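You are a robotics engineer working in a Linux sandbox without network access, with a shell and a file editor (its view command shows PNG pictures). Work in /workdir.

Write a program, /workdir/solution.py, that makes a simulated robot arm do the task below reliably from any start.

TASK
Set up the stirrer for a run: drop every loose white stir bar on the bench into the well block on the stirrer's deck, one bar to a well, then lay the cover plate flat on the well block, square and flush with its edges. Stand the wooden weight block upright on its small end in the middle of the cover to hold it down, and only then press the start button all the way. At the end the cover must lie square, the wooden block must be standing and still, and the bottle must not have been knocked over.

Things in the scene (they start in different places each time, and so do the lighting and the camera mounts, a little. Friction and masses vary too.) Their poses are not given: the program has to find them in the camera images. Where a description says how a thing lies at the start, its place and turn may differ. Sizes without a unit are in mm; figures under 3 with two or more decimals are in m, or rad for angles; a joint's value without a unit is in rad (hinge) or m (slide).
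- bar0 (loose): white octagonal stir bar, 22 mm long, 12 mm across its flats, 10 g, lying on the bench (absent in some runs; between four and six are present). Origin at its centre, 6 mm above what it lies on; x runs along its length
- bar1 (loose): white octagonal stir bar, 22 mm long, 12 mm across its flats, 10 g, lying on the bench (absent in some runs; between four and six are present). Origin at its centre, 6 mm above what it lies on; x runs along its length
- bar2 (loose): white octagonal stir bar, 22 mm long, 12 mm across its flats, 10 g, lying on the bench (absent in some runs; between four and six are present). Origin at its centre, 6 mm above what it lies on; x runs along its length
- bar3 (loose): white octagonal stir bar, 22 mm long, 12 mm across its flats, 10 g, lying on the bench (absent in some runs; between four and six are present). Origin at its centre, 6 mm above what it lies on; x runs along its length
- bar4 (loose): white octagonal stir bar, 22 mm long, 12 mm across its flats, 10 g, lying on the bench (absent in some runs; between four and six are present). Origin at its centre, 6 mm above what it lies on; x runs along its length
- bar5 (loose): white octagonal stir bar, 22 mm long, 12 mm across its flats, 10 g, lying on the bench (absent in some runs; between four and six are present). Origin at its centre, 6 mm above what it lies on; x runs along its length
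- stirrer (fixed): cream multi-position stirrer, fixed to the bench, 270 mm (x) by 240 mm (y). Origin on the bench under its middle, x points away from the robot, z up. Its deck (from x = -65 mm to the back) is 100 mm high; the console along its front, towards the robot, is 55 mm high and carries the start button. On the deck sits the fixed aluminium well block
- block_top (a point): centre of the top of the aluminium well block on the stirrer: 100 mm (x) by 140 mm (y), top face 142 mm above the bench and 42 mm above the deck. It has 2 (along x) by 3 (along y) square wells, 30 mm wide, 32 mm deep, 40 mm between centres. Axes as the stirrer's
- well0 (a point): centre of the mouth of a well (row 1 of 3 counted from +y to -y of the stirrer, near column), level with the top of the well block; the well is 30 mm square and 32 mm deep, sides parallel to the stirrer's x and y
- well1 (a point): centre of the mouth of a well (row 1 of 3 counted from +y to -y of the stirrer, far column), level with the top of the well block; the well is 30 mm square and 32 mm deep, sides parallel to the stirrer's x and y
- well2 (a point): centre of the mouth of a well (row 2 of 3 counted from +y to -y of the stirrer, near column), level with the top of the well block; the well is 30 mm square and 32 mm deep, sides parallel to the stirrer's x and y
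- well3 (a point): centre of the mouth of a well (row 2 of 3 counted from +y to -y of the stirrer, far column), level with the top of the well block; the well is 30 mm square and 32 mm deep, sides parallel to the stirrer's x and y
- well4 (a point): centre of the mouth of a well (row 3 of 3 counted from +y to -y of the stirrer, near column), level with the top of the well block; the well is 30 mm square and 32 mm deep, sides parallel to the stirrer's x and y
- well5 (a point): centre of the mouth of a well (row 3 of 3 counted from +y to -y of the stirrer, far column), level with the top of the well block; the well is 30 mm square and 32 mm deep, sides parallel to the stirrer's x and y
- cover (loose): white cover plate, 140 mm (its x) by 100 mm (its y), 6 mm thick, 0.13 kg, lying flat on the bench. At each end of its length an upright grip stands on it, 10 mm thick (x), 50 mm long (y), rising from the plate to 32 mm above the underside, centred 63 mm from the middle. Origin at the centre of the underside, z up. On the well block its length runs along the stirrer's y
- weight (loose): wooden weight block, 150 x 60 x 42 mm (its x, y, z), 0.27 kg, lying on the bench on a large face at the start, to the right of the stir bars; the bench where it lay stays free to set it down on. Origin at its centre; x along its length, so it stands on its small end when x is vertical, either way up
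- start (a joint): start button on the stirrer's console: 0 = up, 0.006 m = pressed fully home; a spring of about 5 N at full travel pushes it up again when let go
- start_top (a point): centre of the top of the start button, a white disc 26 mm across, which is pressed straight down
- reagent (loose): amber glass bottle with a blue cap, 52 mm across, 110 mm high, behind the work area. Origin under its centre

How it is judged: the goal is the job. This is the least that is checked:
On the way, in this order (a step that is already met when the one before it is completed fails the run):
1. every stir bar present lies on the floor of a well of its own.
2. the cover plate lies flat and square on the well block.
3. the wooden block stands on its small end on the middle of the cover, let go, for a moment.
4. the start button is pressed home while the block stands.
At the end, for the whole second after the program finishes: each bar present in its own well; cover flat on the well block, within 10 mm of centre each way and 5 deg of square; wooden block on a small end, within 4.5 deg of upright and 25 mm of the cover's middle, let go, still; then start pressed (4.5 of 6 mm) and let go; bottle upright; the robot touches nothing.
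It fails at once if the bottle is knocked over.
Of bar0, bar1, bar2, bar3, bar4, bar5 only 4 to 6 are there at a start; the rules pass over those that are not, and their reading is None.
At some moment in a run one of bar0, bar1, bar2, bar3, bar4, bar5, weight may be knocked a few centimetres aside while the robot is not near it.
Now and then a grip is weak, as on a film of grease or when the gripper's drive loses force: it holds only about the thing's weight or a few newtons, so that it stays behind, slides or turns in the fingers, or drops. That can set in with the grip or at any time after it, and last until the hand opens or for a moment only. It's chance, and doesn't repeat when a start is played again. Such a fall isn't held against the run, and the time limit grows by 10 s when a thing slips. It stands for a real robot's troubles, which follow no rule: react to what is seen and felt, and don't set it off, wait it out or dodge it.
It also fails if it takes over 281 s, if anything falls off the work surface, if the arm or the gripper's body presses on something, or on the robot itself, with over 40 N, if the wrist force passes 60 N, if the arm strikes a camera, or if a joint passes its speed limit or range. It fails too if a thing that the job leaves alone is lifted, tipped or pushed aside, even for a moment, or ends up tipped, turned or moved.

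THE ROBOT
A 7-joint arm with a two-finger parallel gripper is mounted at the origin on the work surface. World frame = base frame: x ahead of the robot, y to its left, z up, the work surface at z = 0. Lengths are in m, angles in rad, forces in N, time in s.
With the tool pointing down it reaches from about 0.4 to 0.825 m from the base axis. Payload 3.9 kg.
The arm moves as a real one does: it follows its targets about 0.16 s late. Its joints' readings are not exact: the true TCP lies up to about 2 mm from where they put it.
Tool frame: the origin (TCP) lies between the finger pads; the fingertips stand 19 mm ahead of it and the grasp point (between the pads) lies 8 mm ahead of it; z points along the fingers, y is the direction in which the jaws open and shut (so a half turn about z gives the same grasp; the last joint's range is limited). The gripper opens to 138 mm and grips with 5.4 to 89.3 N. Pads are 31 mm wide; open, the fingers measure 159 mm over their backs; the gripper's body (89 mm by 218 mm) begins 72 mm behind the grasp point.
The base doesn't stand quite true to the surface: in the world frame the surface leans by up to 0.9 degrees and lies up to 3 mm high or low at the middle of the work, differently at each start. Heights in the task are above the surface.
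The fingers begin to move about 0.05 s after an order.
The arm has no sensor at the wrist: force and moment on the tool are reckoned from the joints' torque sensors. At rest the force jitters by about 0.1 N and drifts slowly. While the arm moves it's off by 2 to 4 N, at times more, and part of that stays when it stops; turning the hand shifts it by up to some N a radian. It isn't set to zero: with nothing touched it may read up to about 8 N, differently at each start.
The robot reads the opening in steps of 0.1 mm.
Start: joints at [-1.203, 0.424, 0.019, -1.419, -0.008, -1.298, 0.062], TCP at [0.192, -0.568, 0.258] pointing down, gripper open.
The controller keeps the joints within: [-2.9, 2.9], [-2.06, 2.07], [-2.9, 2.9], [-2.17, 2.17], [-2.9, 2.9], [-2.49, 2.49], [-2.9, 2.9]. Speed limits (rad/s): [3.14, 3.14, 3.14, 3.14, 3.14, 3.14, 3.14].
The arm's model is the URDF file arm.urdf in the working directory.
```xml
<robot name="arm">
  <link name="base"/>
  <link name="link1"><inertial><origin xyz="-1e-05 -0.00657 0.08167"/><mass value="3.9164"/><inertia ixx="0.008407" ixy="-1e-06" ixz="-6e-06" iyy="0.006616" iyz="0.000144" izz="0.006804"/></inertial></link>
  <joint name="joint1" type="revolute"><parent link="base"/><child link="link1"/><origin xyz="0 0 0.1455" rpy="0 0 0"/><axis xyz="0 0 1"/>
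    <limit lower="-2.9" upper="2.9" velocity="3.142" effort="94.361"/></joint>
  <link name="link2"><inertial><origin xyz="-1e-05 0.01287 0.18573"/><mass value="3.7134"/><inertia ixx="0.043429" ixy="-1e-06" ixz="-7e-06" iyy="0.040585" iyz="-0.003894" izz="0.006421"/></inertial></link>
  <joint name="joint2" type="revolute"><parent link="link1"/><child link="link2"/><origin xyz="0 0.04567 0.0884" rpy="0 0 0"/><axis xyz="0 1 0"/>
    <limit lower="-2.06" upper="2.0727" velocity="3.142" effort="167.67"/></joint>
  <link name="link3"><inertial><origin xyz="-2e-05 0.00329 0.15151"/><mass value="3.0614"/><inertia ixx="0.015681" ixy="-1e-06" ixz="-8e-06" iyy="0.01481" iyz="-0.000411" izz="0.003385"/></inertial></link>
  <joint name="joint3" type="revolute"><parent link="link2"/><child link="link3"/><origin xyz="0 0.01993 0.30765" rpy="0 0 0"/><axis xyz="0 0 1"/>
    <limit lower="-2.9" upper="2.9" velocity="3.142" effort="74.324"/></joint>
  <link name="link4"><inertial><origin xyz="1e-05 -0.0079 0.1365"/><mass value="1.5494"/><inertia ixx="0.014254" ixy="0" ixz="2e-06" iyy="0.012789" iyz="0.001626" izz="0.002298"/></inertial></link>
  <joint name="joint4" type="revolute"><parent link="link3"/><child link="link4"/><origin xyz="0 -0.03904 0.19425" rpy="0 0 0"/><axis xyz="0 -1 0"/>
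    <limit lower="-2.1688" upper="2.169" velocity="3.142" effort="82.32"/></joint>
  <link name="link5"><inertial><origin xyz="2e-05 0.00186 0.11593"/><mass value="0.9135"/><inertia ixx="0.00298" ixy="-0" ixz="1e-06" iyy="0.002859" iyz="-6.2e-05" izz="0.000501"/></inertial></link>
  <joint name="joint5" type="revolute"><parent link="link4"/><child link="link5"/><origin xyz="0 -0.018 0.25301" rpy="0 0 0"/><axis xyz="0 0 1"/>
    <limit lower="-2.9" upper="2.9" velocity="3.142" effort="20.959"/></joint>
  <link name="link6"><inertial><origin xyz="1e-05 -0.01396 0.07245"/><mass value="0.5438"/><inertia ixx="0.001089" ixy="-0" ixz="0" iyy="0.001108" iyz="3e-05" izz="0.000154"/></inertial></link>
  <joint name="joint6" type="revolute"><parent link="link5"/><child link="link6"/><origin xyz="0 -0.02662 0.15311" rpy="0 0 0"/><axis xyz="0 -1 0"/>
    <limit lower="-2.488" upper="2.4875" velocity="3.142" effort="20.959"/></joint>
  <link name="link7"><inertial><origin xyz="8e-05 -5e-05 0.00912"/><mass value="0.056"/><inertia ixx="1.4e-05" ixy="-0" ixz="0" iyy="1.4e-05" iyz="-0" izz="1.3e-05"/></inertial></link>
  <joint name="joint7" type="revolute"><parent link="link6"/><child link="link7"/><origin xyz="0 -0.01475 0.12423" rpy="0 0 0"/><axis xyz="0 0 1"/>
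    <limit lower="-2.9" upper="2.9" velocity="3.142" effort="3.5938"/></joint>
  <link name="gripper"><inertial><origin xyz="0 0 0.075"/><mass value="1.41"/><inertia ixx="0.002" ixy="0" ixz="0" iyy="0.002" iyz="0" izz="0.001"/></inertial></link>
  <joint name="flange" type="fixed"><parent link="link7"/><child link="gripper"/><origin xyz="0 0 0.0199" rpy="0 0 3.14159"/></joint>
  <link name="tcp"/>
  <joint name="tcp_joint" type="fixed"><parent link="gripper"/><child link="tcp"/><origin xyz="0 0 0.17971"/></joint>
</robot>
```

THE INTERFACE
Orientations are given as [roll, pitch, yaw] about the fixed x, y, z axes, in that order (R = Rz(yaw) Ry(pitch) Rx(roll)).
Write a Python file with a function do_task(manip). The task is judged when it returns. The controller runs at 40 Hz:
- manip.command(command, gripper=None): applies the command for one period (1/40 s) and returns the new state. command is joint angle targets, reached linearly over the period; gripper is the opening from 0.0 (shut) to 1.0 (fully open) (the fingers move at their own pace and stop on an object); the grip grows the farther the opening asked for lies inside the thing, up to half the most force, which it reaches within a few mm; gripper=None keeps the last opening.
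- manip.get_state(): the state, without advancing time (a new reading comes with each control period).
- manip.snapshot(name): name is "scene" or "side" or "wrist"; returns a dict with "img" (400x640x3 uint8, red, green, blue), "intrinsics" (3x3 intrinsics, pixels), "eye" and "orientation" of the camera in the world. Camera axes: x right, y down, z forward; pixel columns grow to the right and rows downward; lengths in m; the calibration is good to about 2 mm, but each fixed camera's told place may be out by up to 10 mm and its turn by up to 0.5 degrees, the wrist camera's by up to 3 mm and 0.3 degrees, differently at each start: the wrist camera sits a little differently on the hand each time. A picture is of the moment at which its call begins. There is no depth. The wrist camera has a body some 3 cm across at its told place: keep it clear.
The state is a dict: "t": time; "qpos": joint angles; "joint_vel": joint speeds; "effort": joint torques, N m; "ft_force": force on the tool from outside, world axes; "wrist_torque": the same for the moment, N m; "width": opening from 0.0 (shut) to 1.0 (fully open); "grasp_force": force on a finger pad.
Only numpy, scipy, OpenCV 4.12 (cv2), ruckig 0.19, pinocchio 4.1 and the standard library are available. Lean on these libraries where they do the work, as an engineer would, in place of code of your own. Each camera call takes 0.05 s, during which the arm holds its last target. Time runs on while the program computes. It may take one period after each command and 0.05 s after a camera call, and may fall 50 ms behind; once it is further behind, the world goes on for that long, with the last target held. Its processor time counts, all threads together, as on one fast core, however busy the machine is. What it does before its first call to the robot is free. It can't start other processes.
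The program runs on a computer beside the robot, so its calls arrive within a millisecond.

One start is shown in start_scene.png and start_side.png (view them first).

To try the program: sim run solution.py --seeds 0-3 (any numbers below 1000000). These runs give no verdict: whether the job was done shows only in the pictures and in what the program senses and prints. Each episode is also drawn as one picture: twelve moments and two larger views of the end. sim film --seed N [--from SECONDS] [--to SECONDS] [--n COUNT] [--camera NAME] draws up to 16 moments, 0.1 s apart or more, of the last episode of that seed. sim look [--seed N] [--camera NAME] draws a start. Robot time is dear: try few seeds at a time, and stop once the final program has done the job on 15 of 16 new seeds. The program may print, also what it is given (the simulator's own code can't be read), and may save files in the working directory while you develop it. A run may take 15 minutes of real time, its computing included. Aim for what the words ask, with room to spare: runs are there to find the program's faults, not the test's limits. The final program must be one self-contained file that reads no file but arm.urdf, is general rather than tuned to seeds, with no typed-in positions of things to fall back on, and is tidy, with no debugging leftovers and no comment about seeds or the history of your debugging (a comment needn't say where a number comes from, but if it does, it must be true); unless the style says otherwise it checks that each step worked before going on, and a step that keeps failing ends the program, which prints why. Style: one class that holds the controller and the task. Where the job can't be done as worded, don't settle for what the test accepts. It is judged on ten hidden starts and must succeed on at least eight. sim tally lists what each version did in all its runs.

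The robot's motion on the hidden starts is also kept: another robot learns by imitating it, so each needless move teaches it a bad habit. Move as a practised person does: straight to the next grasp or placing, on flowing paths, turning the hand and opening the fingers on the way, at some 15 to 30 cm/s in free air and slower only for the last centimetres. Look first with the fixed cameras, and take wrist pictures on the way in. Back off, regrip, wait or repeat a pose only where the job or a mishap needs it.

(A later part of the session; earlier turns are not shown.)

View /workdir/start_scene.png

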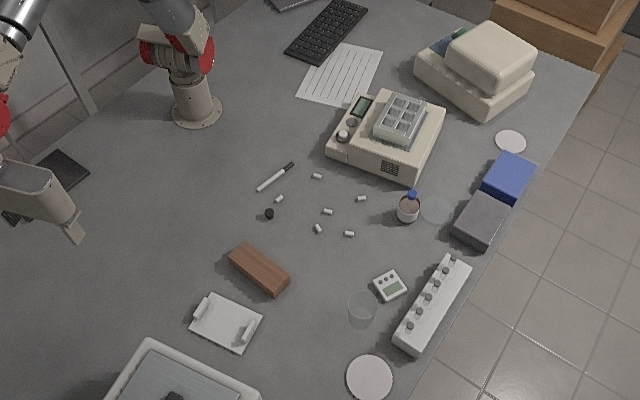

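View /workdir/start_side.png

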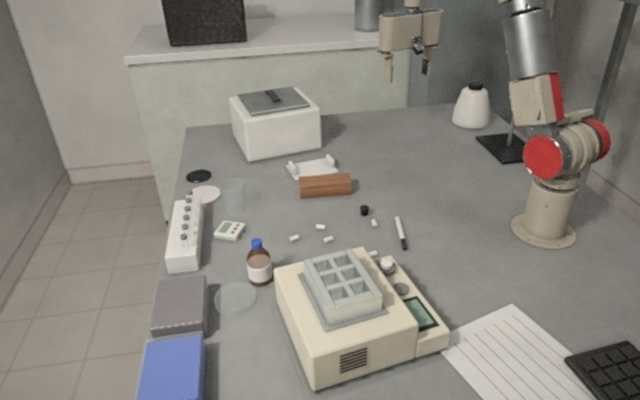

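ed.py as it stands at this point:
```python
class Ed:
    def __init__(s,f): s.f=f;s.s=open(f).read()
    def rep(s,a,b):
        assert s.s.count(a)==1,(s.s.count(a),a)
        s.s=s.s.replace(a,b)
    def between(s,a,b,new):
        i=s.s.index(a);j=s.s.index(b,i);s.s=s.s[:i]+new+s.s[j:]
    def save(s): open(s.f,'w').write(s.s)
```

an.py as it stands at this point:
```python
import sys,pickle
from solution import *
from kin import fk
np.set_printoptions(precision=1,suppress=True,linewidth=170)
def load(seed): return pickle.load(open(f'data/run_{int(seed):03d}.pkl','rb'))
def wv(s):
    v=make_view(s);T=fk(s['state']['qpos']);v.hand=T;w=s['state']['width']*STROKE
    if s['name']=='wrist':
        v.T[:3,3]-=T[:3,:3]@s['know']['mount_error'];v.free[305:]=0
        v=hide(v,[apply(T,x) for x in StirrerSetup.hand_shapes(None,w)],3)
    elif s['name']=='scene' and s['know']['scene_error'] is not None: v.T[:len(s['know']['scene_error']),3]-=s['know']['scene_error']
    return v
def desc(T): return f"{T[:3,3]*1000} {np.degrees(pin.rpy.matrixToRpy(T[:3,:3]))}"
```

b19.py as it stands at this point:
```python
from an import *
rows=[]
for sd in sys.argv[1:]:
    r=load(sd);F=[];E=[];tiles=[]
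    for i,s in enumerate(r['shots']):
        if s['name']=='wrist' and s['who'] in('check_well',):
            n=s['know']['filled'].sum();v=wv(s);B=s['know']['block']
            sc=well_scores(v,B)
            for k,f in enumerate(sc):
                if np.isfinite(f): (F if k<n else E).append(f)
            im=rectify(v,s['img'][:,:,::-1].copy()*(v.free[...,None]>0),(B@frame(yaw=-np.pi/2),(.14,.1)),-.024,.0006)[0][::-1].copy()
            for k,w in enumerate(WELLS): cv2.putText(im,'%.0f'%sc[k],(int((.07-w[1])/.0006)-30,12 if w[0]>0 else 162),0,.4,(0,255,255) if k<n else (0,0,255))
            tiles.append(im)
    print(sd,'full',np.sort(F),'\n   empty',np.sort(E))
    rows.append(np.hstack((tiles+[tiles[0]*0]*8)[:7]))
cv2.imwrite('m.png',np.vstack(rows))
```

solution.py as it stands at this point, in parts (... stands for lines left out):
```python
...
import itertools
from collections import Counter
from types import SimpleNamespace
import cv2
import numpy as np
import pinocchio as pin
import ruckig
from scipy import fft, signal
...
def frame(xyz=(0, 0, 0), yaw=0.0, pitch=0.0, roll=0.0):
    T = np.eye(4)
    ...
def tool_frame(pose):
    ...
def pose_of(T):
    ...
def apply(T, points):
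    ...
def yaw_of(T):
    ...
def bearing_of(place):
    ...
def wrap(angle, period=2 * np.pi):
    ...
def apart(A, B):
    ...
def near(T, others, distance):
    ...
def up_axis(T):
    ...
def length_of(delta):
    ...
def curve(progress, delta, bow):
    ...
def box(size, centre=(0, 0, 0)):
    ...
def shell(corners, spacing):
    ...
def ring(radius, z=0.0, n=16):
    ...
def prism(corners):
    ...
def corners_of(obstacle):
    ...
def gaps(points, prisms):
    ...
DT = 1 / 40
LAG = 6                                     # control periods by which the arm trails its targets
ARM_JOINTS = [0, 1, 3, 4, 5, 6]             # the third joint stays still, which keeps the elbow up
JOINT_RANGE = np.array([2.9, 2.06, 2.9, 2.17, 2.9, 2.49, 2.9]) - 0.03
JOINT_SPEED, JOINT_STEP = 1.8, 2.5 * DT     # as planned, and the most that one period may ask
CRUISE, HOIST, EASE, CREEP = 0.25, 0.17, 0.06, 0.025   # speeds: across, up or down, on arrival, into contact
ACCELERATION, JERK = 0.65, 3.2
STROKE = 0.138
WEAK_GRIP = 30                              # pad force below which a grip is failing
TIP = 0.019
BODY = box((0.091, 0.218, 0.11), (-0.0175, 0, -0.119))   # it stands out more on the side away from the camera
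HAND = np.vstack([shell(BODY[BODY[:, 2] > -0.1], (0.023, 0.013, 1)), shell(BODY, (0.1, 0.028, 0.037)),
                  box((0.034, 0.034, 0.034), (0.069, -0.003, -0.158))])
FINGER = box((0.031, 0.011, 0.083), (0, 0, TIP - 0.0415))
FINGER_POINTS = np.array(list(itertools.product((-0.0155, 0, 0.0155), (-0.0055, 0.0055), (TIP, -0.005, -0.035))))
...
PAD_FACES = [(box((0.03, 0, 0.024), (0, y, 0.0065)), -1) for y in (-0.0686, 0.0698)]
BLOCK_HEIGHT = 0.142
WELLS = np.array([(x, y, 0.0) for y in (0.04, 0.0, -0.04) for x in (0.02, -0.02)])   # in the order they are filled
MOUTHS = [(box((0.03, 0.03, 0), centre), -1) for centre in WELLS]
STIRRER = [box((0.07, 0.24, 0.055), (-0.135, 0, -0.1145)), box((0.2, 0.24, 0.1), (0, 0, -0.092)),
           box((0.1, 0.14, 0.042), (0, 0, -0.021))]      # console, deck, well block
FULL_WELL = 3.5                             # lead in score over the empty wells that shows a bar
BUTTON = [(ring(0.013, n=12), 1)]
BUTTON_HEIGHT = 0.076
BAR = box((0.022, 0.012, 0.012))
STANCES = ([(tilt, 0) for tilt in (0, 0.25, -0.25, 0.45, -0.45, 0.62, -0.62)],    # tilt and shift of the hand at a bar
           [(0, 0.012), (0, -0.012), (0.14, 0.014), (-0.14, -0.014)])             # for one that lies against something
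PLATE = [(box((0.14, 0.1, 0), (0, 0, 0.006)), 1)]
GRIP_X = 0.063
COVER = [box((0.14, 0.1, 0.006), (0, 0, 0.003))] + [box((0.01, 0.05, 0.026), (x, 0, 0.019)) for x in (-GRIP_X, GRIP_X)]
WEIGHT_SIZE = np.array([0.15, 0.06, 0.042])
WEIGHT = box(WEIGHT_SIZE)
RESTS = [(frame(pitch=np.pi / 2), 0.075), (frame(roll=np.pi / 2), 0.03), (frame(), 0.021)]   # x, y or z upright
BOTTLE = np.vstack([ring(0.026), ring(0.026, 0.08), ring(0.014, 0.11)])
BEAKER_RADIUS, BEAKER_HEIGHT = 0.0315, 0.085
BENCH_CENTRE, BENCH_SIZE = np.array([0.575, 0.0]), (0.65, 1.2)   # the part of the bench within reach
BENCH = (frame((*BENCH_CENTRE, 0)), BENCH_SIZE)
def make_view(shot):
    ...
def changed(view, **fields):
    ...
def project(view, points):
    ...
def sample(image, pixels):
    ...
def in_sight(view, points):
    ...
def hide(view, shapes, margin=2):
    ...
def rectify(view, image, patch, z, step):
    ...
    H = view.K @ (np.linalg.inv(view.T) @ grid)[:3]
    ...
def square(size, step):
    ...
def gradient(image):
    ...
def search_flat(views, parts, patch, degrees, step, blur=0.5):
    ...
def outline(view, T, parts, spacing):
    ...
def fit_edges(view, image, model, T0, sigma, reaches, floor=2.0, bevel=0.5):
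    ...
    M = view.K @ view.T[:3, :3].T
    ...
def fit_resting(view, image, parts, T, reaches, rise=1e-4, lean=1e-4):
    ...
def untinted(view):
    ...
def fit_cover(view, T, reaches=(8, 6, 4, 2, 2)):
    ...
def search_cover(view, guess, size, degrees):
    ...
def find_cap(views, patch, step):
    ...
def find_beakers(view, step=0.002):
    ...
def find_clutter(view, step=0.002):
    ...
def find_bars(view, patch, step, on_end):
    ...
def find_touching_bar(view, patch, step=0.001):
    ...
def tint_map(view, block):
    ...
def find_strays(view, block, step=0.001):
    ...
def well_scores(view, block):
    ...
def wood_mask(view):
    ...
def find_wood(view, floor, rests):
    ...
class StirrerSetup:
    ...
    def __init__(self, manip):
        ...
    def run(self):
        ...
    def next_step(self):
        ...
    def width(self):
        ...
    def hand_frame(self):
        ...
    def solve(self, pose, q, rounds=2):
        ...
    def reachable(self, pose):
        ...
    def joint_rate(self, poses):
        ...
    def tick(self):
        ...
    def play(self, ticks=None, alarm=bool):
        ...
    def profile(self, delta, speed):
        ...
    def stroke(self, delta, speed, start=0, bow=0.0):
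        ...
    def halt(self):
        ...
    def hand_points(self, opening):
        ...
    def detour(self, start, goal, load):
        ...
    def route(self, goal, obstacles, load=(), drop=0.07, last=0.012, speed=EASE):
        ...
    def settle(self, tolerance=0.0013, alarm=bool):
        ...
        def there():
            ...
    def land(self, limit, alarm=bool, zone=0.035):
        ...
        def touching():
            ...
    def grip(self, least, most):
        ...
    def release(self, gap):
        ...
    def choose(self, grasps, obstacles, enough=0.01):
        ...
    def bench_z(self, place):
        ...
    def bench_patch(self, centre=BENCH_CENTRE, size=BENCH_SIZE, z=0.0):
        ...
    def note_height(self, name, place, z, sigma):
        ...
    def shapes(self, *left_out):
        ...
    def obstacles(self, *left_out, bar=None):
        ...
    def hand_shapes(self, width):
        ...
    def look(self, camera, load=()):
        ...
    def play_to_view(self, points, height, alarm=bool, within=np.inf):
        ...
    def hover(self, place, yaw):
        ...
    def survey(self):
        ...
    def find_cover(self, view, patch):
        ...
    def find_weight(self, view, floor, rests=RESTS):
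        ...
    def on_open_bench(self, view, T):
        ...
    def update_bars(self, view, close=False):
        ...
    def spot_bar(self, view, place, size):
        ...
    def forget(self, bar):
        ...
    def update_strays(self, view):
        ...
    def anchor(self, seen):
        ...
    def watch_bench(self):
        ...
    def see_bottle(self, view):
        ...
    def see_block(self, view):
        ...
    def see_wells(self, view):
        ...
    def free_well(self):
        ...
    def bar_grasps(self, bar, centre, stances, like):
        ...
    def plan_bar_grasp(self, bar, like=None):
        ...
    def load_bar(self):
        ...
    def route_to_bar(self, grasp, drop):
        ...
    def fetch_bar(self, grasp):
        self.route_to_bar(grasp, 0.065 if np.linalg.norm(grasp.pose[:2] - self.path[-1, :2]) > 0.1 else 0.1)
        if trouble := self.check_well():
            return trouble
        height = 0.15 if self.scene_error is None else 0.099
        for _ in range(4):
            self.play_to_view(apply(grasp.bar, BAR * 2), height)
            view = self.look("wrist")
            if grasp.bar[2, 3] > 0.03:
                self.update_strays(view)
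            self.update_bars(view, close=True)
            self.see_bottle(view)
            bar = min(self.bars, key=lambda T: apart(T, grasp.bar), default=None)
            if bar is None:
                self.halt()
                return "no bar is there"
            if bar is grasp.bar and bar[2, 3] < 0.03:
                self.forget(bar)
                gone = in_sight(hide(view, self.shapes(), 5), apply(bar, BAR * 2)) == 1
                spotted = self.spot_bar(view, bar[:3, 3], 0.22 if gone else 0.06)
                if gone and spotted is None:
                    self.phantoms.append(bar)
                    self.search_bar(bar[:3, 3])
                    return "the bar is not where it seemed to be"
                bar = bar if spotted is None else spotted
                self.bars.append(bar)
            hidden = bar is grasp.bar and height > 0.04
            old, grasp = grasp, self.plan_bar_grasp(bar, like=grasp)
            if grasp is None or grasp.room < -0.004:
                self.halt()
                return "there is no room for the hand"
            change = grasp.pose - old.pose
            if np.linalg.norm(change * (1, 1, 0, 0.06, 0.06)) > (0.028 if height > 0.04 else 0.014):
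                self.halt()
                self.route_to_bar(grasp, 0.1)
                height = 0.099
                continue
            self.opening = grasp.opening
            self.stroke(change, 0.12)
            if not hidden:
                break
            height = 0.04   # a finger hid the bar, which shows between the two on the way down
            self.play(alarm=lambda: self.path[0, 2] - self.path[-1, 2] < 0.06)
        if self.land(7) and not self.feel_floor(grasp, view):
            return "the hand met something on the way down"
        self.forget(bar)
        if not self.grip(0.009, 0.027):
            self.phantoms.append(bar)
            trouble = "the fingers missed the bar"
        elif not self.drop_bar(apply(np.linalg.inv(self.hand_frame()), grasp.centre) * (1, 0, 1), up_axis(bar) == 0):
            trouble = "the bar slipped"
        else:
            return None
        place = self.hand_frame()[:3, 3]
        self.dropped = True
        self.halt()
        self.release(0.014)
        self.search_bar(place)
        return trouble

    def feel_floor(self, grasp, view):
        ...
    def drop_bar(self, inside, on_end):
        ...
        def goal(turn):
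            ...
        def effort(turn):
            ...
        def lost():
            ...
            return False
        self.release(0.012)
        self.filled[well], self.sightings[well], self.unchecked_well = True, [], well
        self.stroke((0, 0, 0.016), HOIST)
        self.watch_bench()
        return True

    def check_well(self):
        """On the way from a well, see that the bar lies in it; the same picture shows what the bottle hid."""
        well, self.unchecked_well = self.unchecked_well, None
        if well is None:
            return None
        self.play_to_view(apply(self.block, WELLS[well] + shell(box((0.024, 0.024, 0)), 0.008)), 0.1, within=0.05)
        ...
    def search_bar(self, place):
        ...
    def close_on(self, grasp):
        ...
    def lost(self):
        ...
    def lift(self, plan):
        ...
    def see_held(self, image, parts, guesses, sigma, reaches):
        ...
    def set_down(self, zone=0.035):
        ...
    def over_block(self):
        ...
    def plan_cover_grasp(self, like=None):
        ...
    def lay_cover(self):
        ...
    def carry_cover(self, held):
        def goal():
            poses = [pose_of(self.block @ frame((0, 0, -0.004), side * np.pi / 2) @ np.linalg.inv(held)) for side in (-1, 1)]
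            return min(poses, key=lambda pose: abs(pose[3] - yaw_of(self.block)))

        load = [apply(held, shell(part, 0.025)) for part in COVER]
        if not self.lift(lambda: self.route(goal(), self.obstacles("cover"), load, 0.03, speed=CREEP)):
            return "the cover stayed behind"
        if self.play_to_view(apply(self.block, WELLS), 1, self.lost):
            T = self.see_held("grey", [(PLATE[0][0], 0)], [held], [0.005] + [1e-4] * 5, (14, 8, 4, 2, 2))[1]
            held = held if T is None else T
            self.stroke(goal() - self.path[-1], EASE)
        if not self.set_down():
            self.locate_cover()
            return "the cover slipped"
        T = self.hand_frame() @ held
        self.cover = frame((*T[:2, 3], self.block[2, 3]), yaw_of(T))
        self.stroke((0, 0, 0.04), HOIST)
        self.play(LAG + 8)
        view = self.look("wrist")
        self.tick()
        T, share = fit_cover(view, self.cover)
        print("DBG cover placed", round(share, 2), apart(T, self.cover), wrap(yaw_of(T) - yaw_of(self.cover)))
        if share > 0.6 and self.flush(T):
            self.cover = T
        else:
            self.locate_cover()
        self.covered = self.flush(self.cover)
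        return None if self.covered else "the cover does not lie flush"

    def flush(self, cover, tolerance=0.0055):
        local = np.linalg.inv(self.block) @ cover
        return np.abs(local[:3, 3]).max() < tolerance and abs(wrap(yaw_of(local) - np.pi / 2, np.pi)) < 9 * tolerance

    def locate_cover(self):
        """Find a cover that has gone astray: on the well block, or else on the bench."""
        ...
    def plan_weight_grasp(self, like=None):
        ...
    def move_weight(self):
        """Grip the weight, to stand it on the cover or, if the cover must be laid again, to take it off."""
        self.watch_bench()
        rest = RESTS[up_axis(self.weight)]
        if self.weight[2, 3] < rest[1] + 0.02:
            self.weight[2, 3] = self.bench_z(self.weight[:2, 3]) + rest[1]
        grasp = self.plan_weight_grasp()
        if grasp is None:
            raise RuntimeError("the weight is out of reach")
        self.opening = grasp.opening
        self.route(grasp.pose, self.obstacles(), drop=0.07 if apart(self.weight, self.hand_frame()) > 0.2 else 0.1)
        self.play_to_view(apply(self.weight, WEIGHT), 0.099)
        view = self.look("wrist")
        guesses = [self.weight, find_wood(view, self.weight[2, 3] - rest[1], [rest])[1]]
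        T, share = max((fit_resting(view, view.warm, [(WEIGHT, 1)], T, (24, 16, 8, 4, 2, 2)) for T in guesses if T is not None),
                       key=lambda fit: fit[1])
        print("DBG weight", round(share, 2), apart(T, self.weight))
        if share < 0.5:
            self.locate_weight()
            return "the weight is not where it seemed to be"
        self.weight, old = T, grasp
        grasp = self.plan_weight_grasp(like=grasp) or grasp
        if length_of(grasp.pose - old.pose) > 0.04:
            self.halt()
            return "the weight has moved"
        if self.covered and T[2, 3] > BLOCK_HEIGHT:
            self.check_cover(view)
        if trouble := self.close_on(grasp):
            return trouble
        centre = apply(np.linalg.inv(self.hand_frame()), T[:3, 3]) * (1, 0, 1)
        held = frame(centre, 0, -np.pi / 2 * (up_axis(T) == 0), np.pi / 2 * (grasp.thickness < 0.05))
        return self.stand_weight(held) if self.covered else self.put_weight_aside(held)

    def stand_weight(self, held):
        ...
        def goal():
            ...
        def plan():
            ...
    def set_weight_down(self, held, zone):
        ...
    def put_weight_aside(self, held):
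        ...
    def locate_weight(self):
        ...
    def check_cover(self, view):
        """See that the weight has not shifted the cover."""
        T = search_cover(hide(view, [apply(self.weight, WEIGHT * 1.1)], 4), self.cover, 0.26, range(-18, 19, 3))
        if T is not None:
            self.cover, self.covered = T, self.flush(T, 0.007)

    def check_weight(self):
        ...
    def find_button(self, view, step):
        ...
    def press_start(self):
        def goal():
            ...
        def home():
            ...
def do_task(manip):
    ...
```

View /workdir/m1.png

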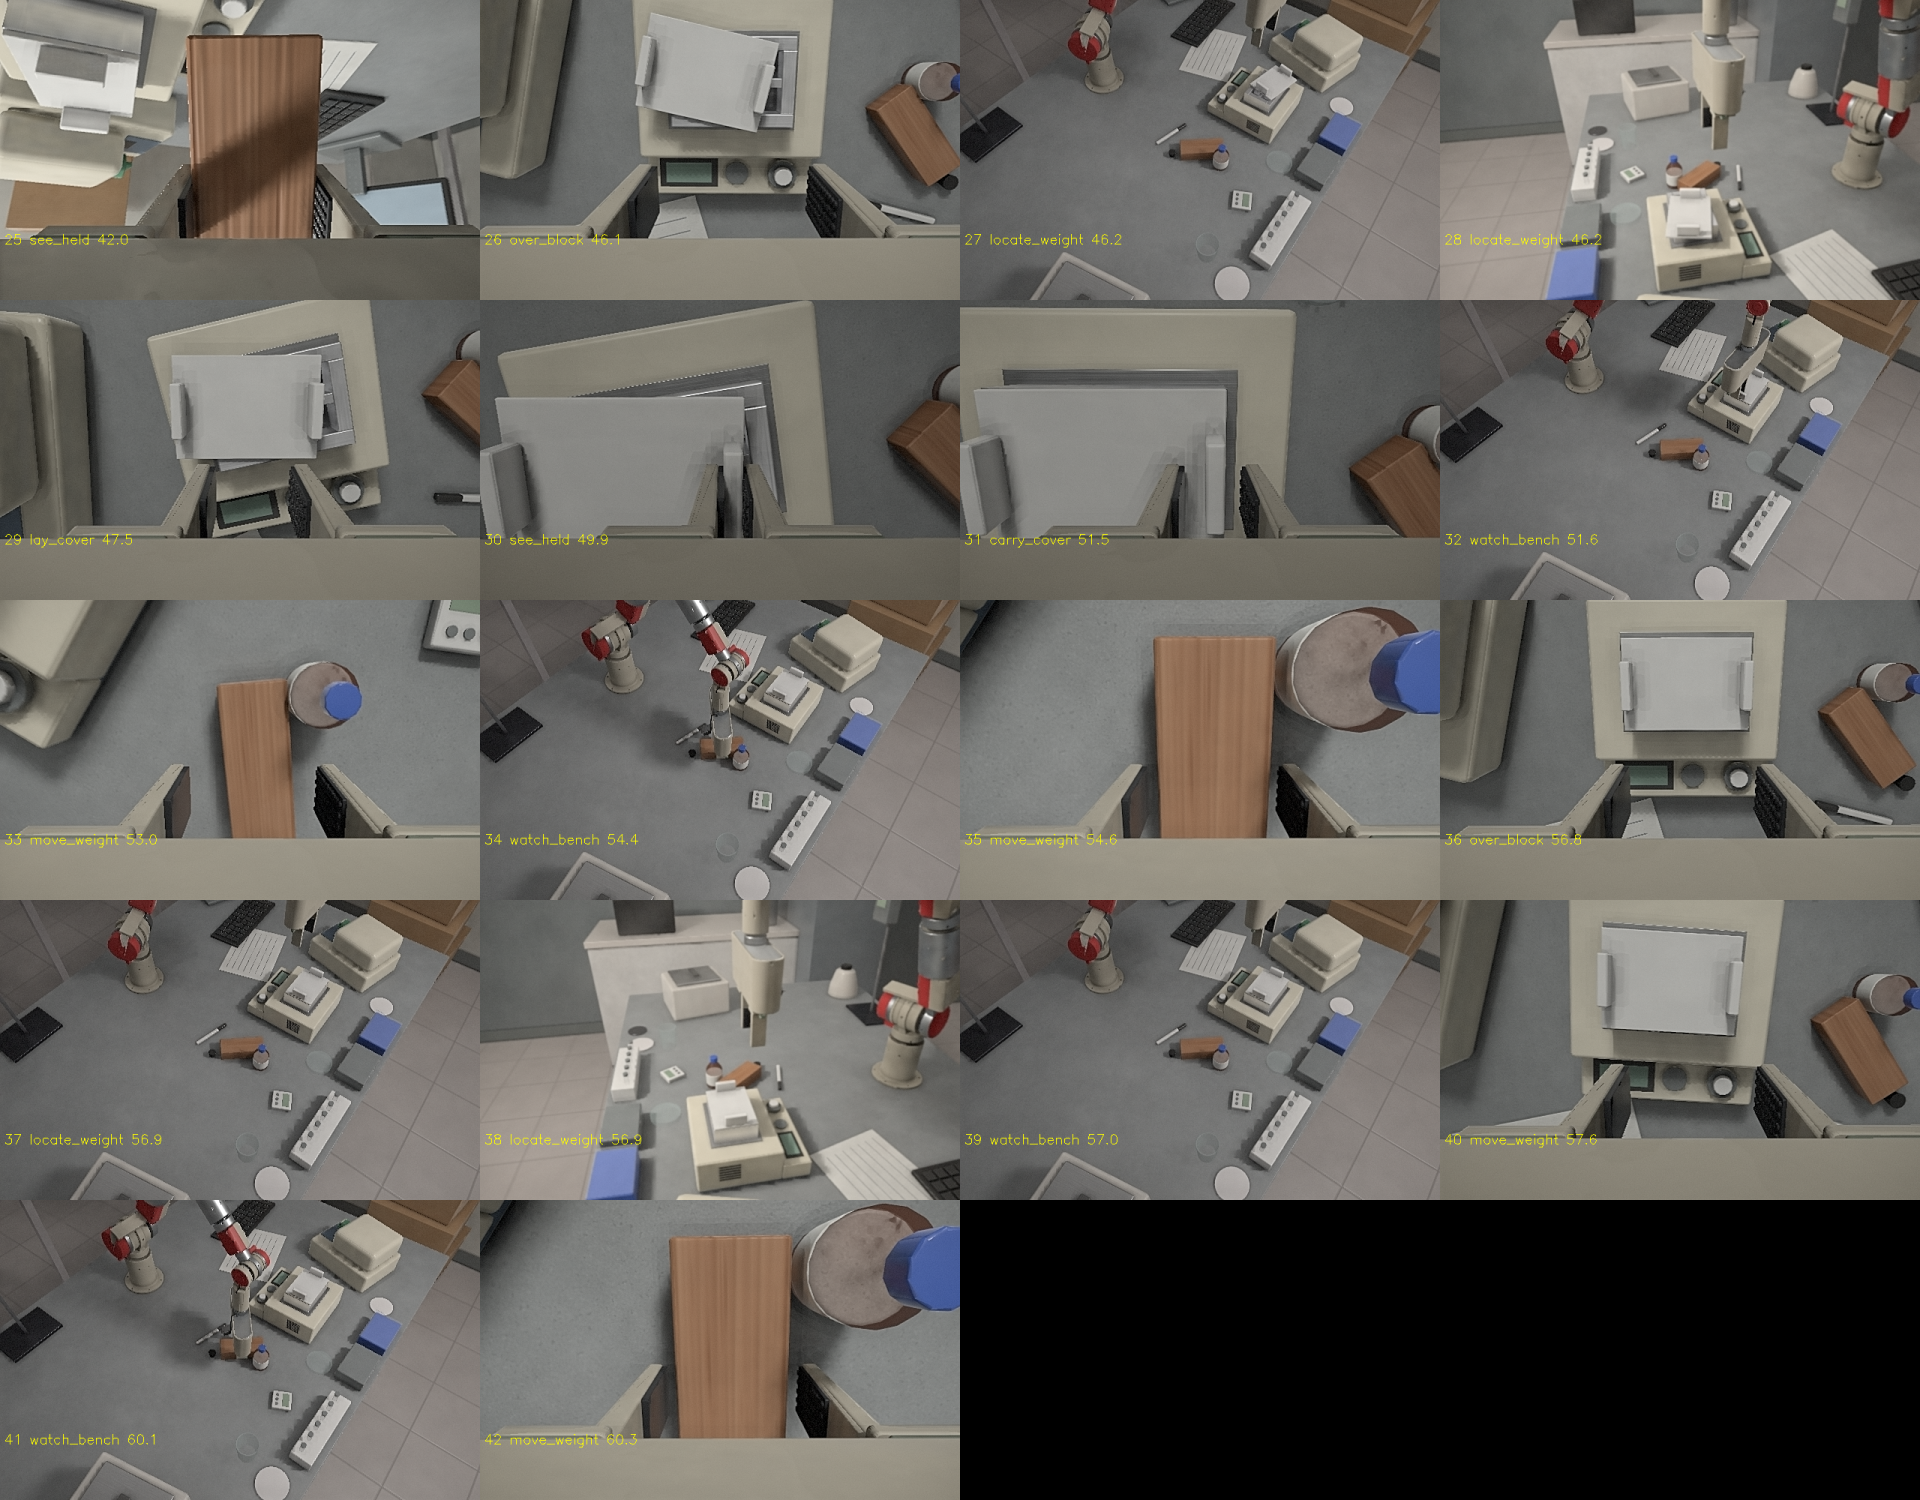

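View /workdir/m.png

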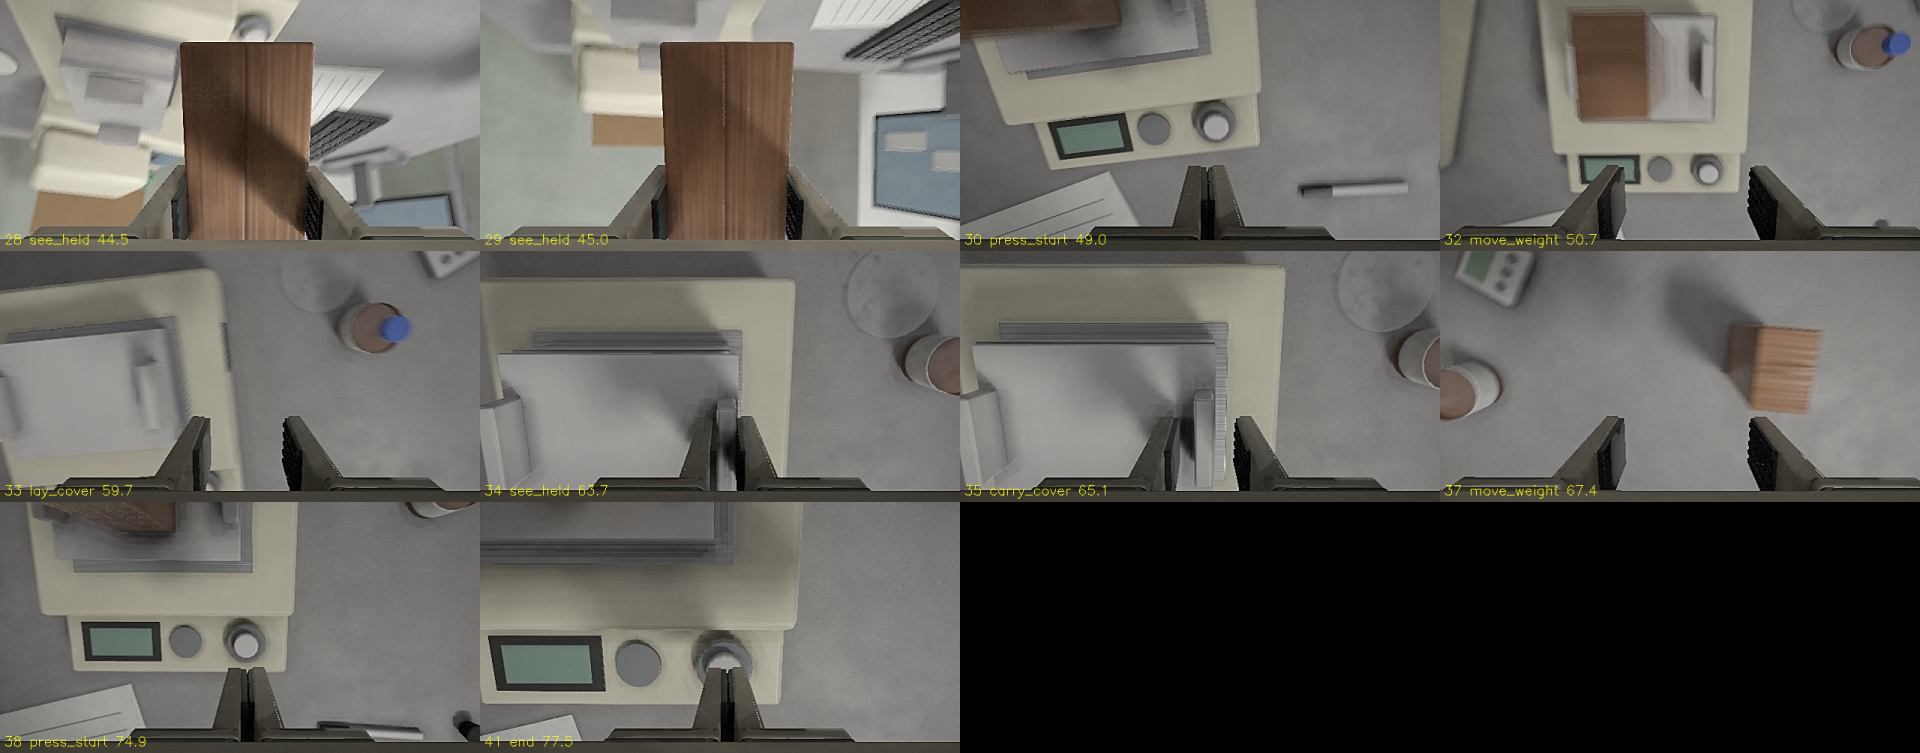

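```bash
cd /workdir && python - <<'E'
from ed import Ed
e=Ed('tail.py')
e.rep('''        if trouble := self.close_on(grasp):
            return trouble
        centre = apply(''','''        if trouble := self.close_on(grasp):
            up = up_axis(T)
            if up and abs(self.held_width - WEIGHT_SIZE[up]) < 0.003:   # it lies on its other side
                self.weight = frame(T[:3, 3] + (0, 0, RESTS[3 - up][1] - rest[1]), yaw_of(T)) @ RESTS[3 - up][0]
            return trouble
        centre = apply(''')
e.rep("    def flush(self, cover, tolerance=0.0055):","    def flush(self, cover):")
e.rep(".max() < tolerance and abs(wrap(yaw_of(local) - np.pi / 2, np.pi)) < 9 * tolerance",".max() < 0.0065 and abs(wrap(yaw_of(local) - np.pi / 2, np.pi)) < 0.055")
e.rep("self.flush(T, 0.007)","self.flush(T)")
e.save()
E
export OPENBLAS_NUM_THREADS=1; cat head.py tail.py > solution.py; cat > b28.py <<'E'
from an import *
for sd in sys.argv[1:]:
    r=load(sd);B=r['shots'][-1]['know']['block'];X=[];Y=[]
    for s in r['shots']:
        if s['name']=='wrist' and s['who'] in('drop_bar','check_well'):
            v=wv(s);T,sh=fit_resting(v,v.grey,MOUTHS,B,(8,5,4,2,2),.0005)
            if sh<.5 or in_sight(v,apply(B,WELLS))<.45: continue
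            q=s['state']['qpos'];dq=s['state']['joint_vel'];a,b=fk(q),fk(q+dq*.01);vel=(apply(b@np.linalg.inv(a),B[:3,3])-B[:3,3])[:2]*100
            X.append(vel);Y.append((T[:3,3]-B[:3,3])[:2]*1000)
    X=np.array(X);Y=np.array(Y);X0=X-X.mean(0);Y0=Y-Y.mean(0);k=(X0*Y0).sum()/(X0**2).sum()
    print(sd,len(X),'lag ms %.1f'%k,'sd',Y0.std(0),'after',(Y0-k*X0).std(0),'speed max %.2f'%np.abs(X).max())
E
python b28.py 100 120 101 102 103 105 106 107 111 112 113 114 115 116 117 119 121; python b19.py 111 112 113 114 115 116 117 119 120 121 >/dev/null
```

View /workdir/m.png

```text
100 9 lag ms 5.9 sd [0.8 1.3] after [0.7 0.8] speed max 0.27
120 8 lag ms 5.7 sd [0.7 1.2] after [0.5 0.7] speed max 0.27
101 8 lag ms 0.2 sd [0.4 0.3] after [0.4 0.3] speed max 0.24
102 8 lag ms -0.5 sd [0.1 0.2] after [0.1 0.1] speed max 0.27
103 8 lag ms 0.8 sd [0.6 0.5] after [0.6 0.5] speed max 0.28
105 11 lag ms 3.9 sd [0.4 0.9] after [0.4 0.3] speed max 0.25
106 10 lag ms -1.6 sd [0.3 0.4] after [0.3 0.3] speed max 0.26
107 8 lag ms 0.4 sd [0.3 0.3] after [0.3 0.3] speed max 0.23
111 9 lag ms -0.1 sd [0.5 0.2] after [0.5 0.2] speed max 0.25
112 8 lag ms 6.6 sd [0.5 1.2] after [0.3 0.6] speed max 0.25
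113 11 lag ms 0.1 sd [0.4 0.3] after [0.4 0.3] speed max 0.26
114 10 lag ms 0.2 sd [0.4 0.3] after [0.4 0.3] speed max 0.27
115 10 lag ms -1.1 sd [0.4 0.2] after [0.3 0.2] speed max 0.24
116 9 lag ms 6.3 sd [0.9 1.3] after [1.  0.6] speed max 0.25
117 9 lag ms 0.3 sd [0.3 0.4] after [0.3 0.4] speed max 0.27
119 8 lag ms 3.9 sd [0.9 0.8] after [0.8 0.5] speed max 0.27
121 7 lag ms 2.6 sd [0.3 0.4] after [0.2 0.1] speed max 0.26
```

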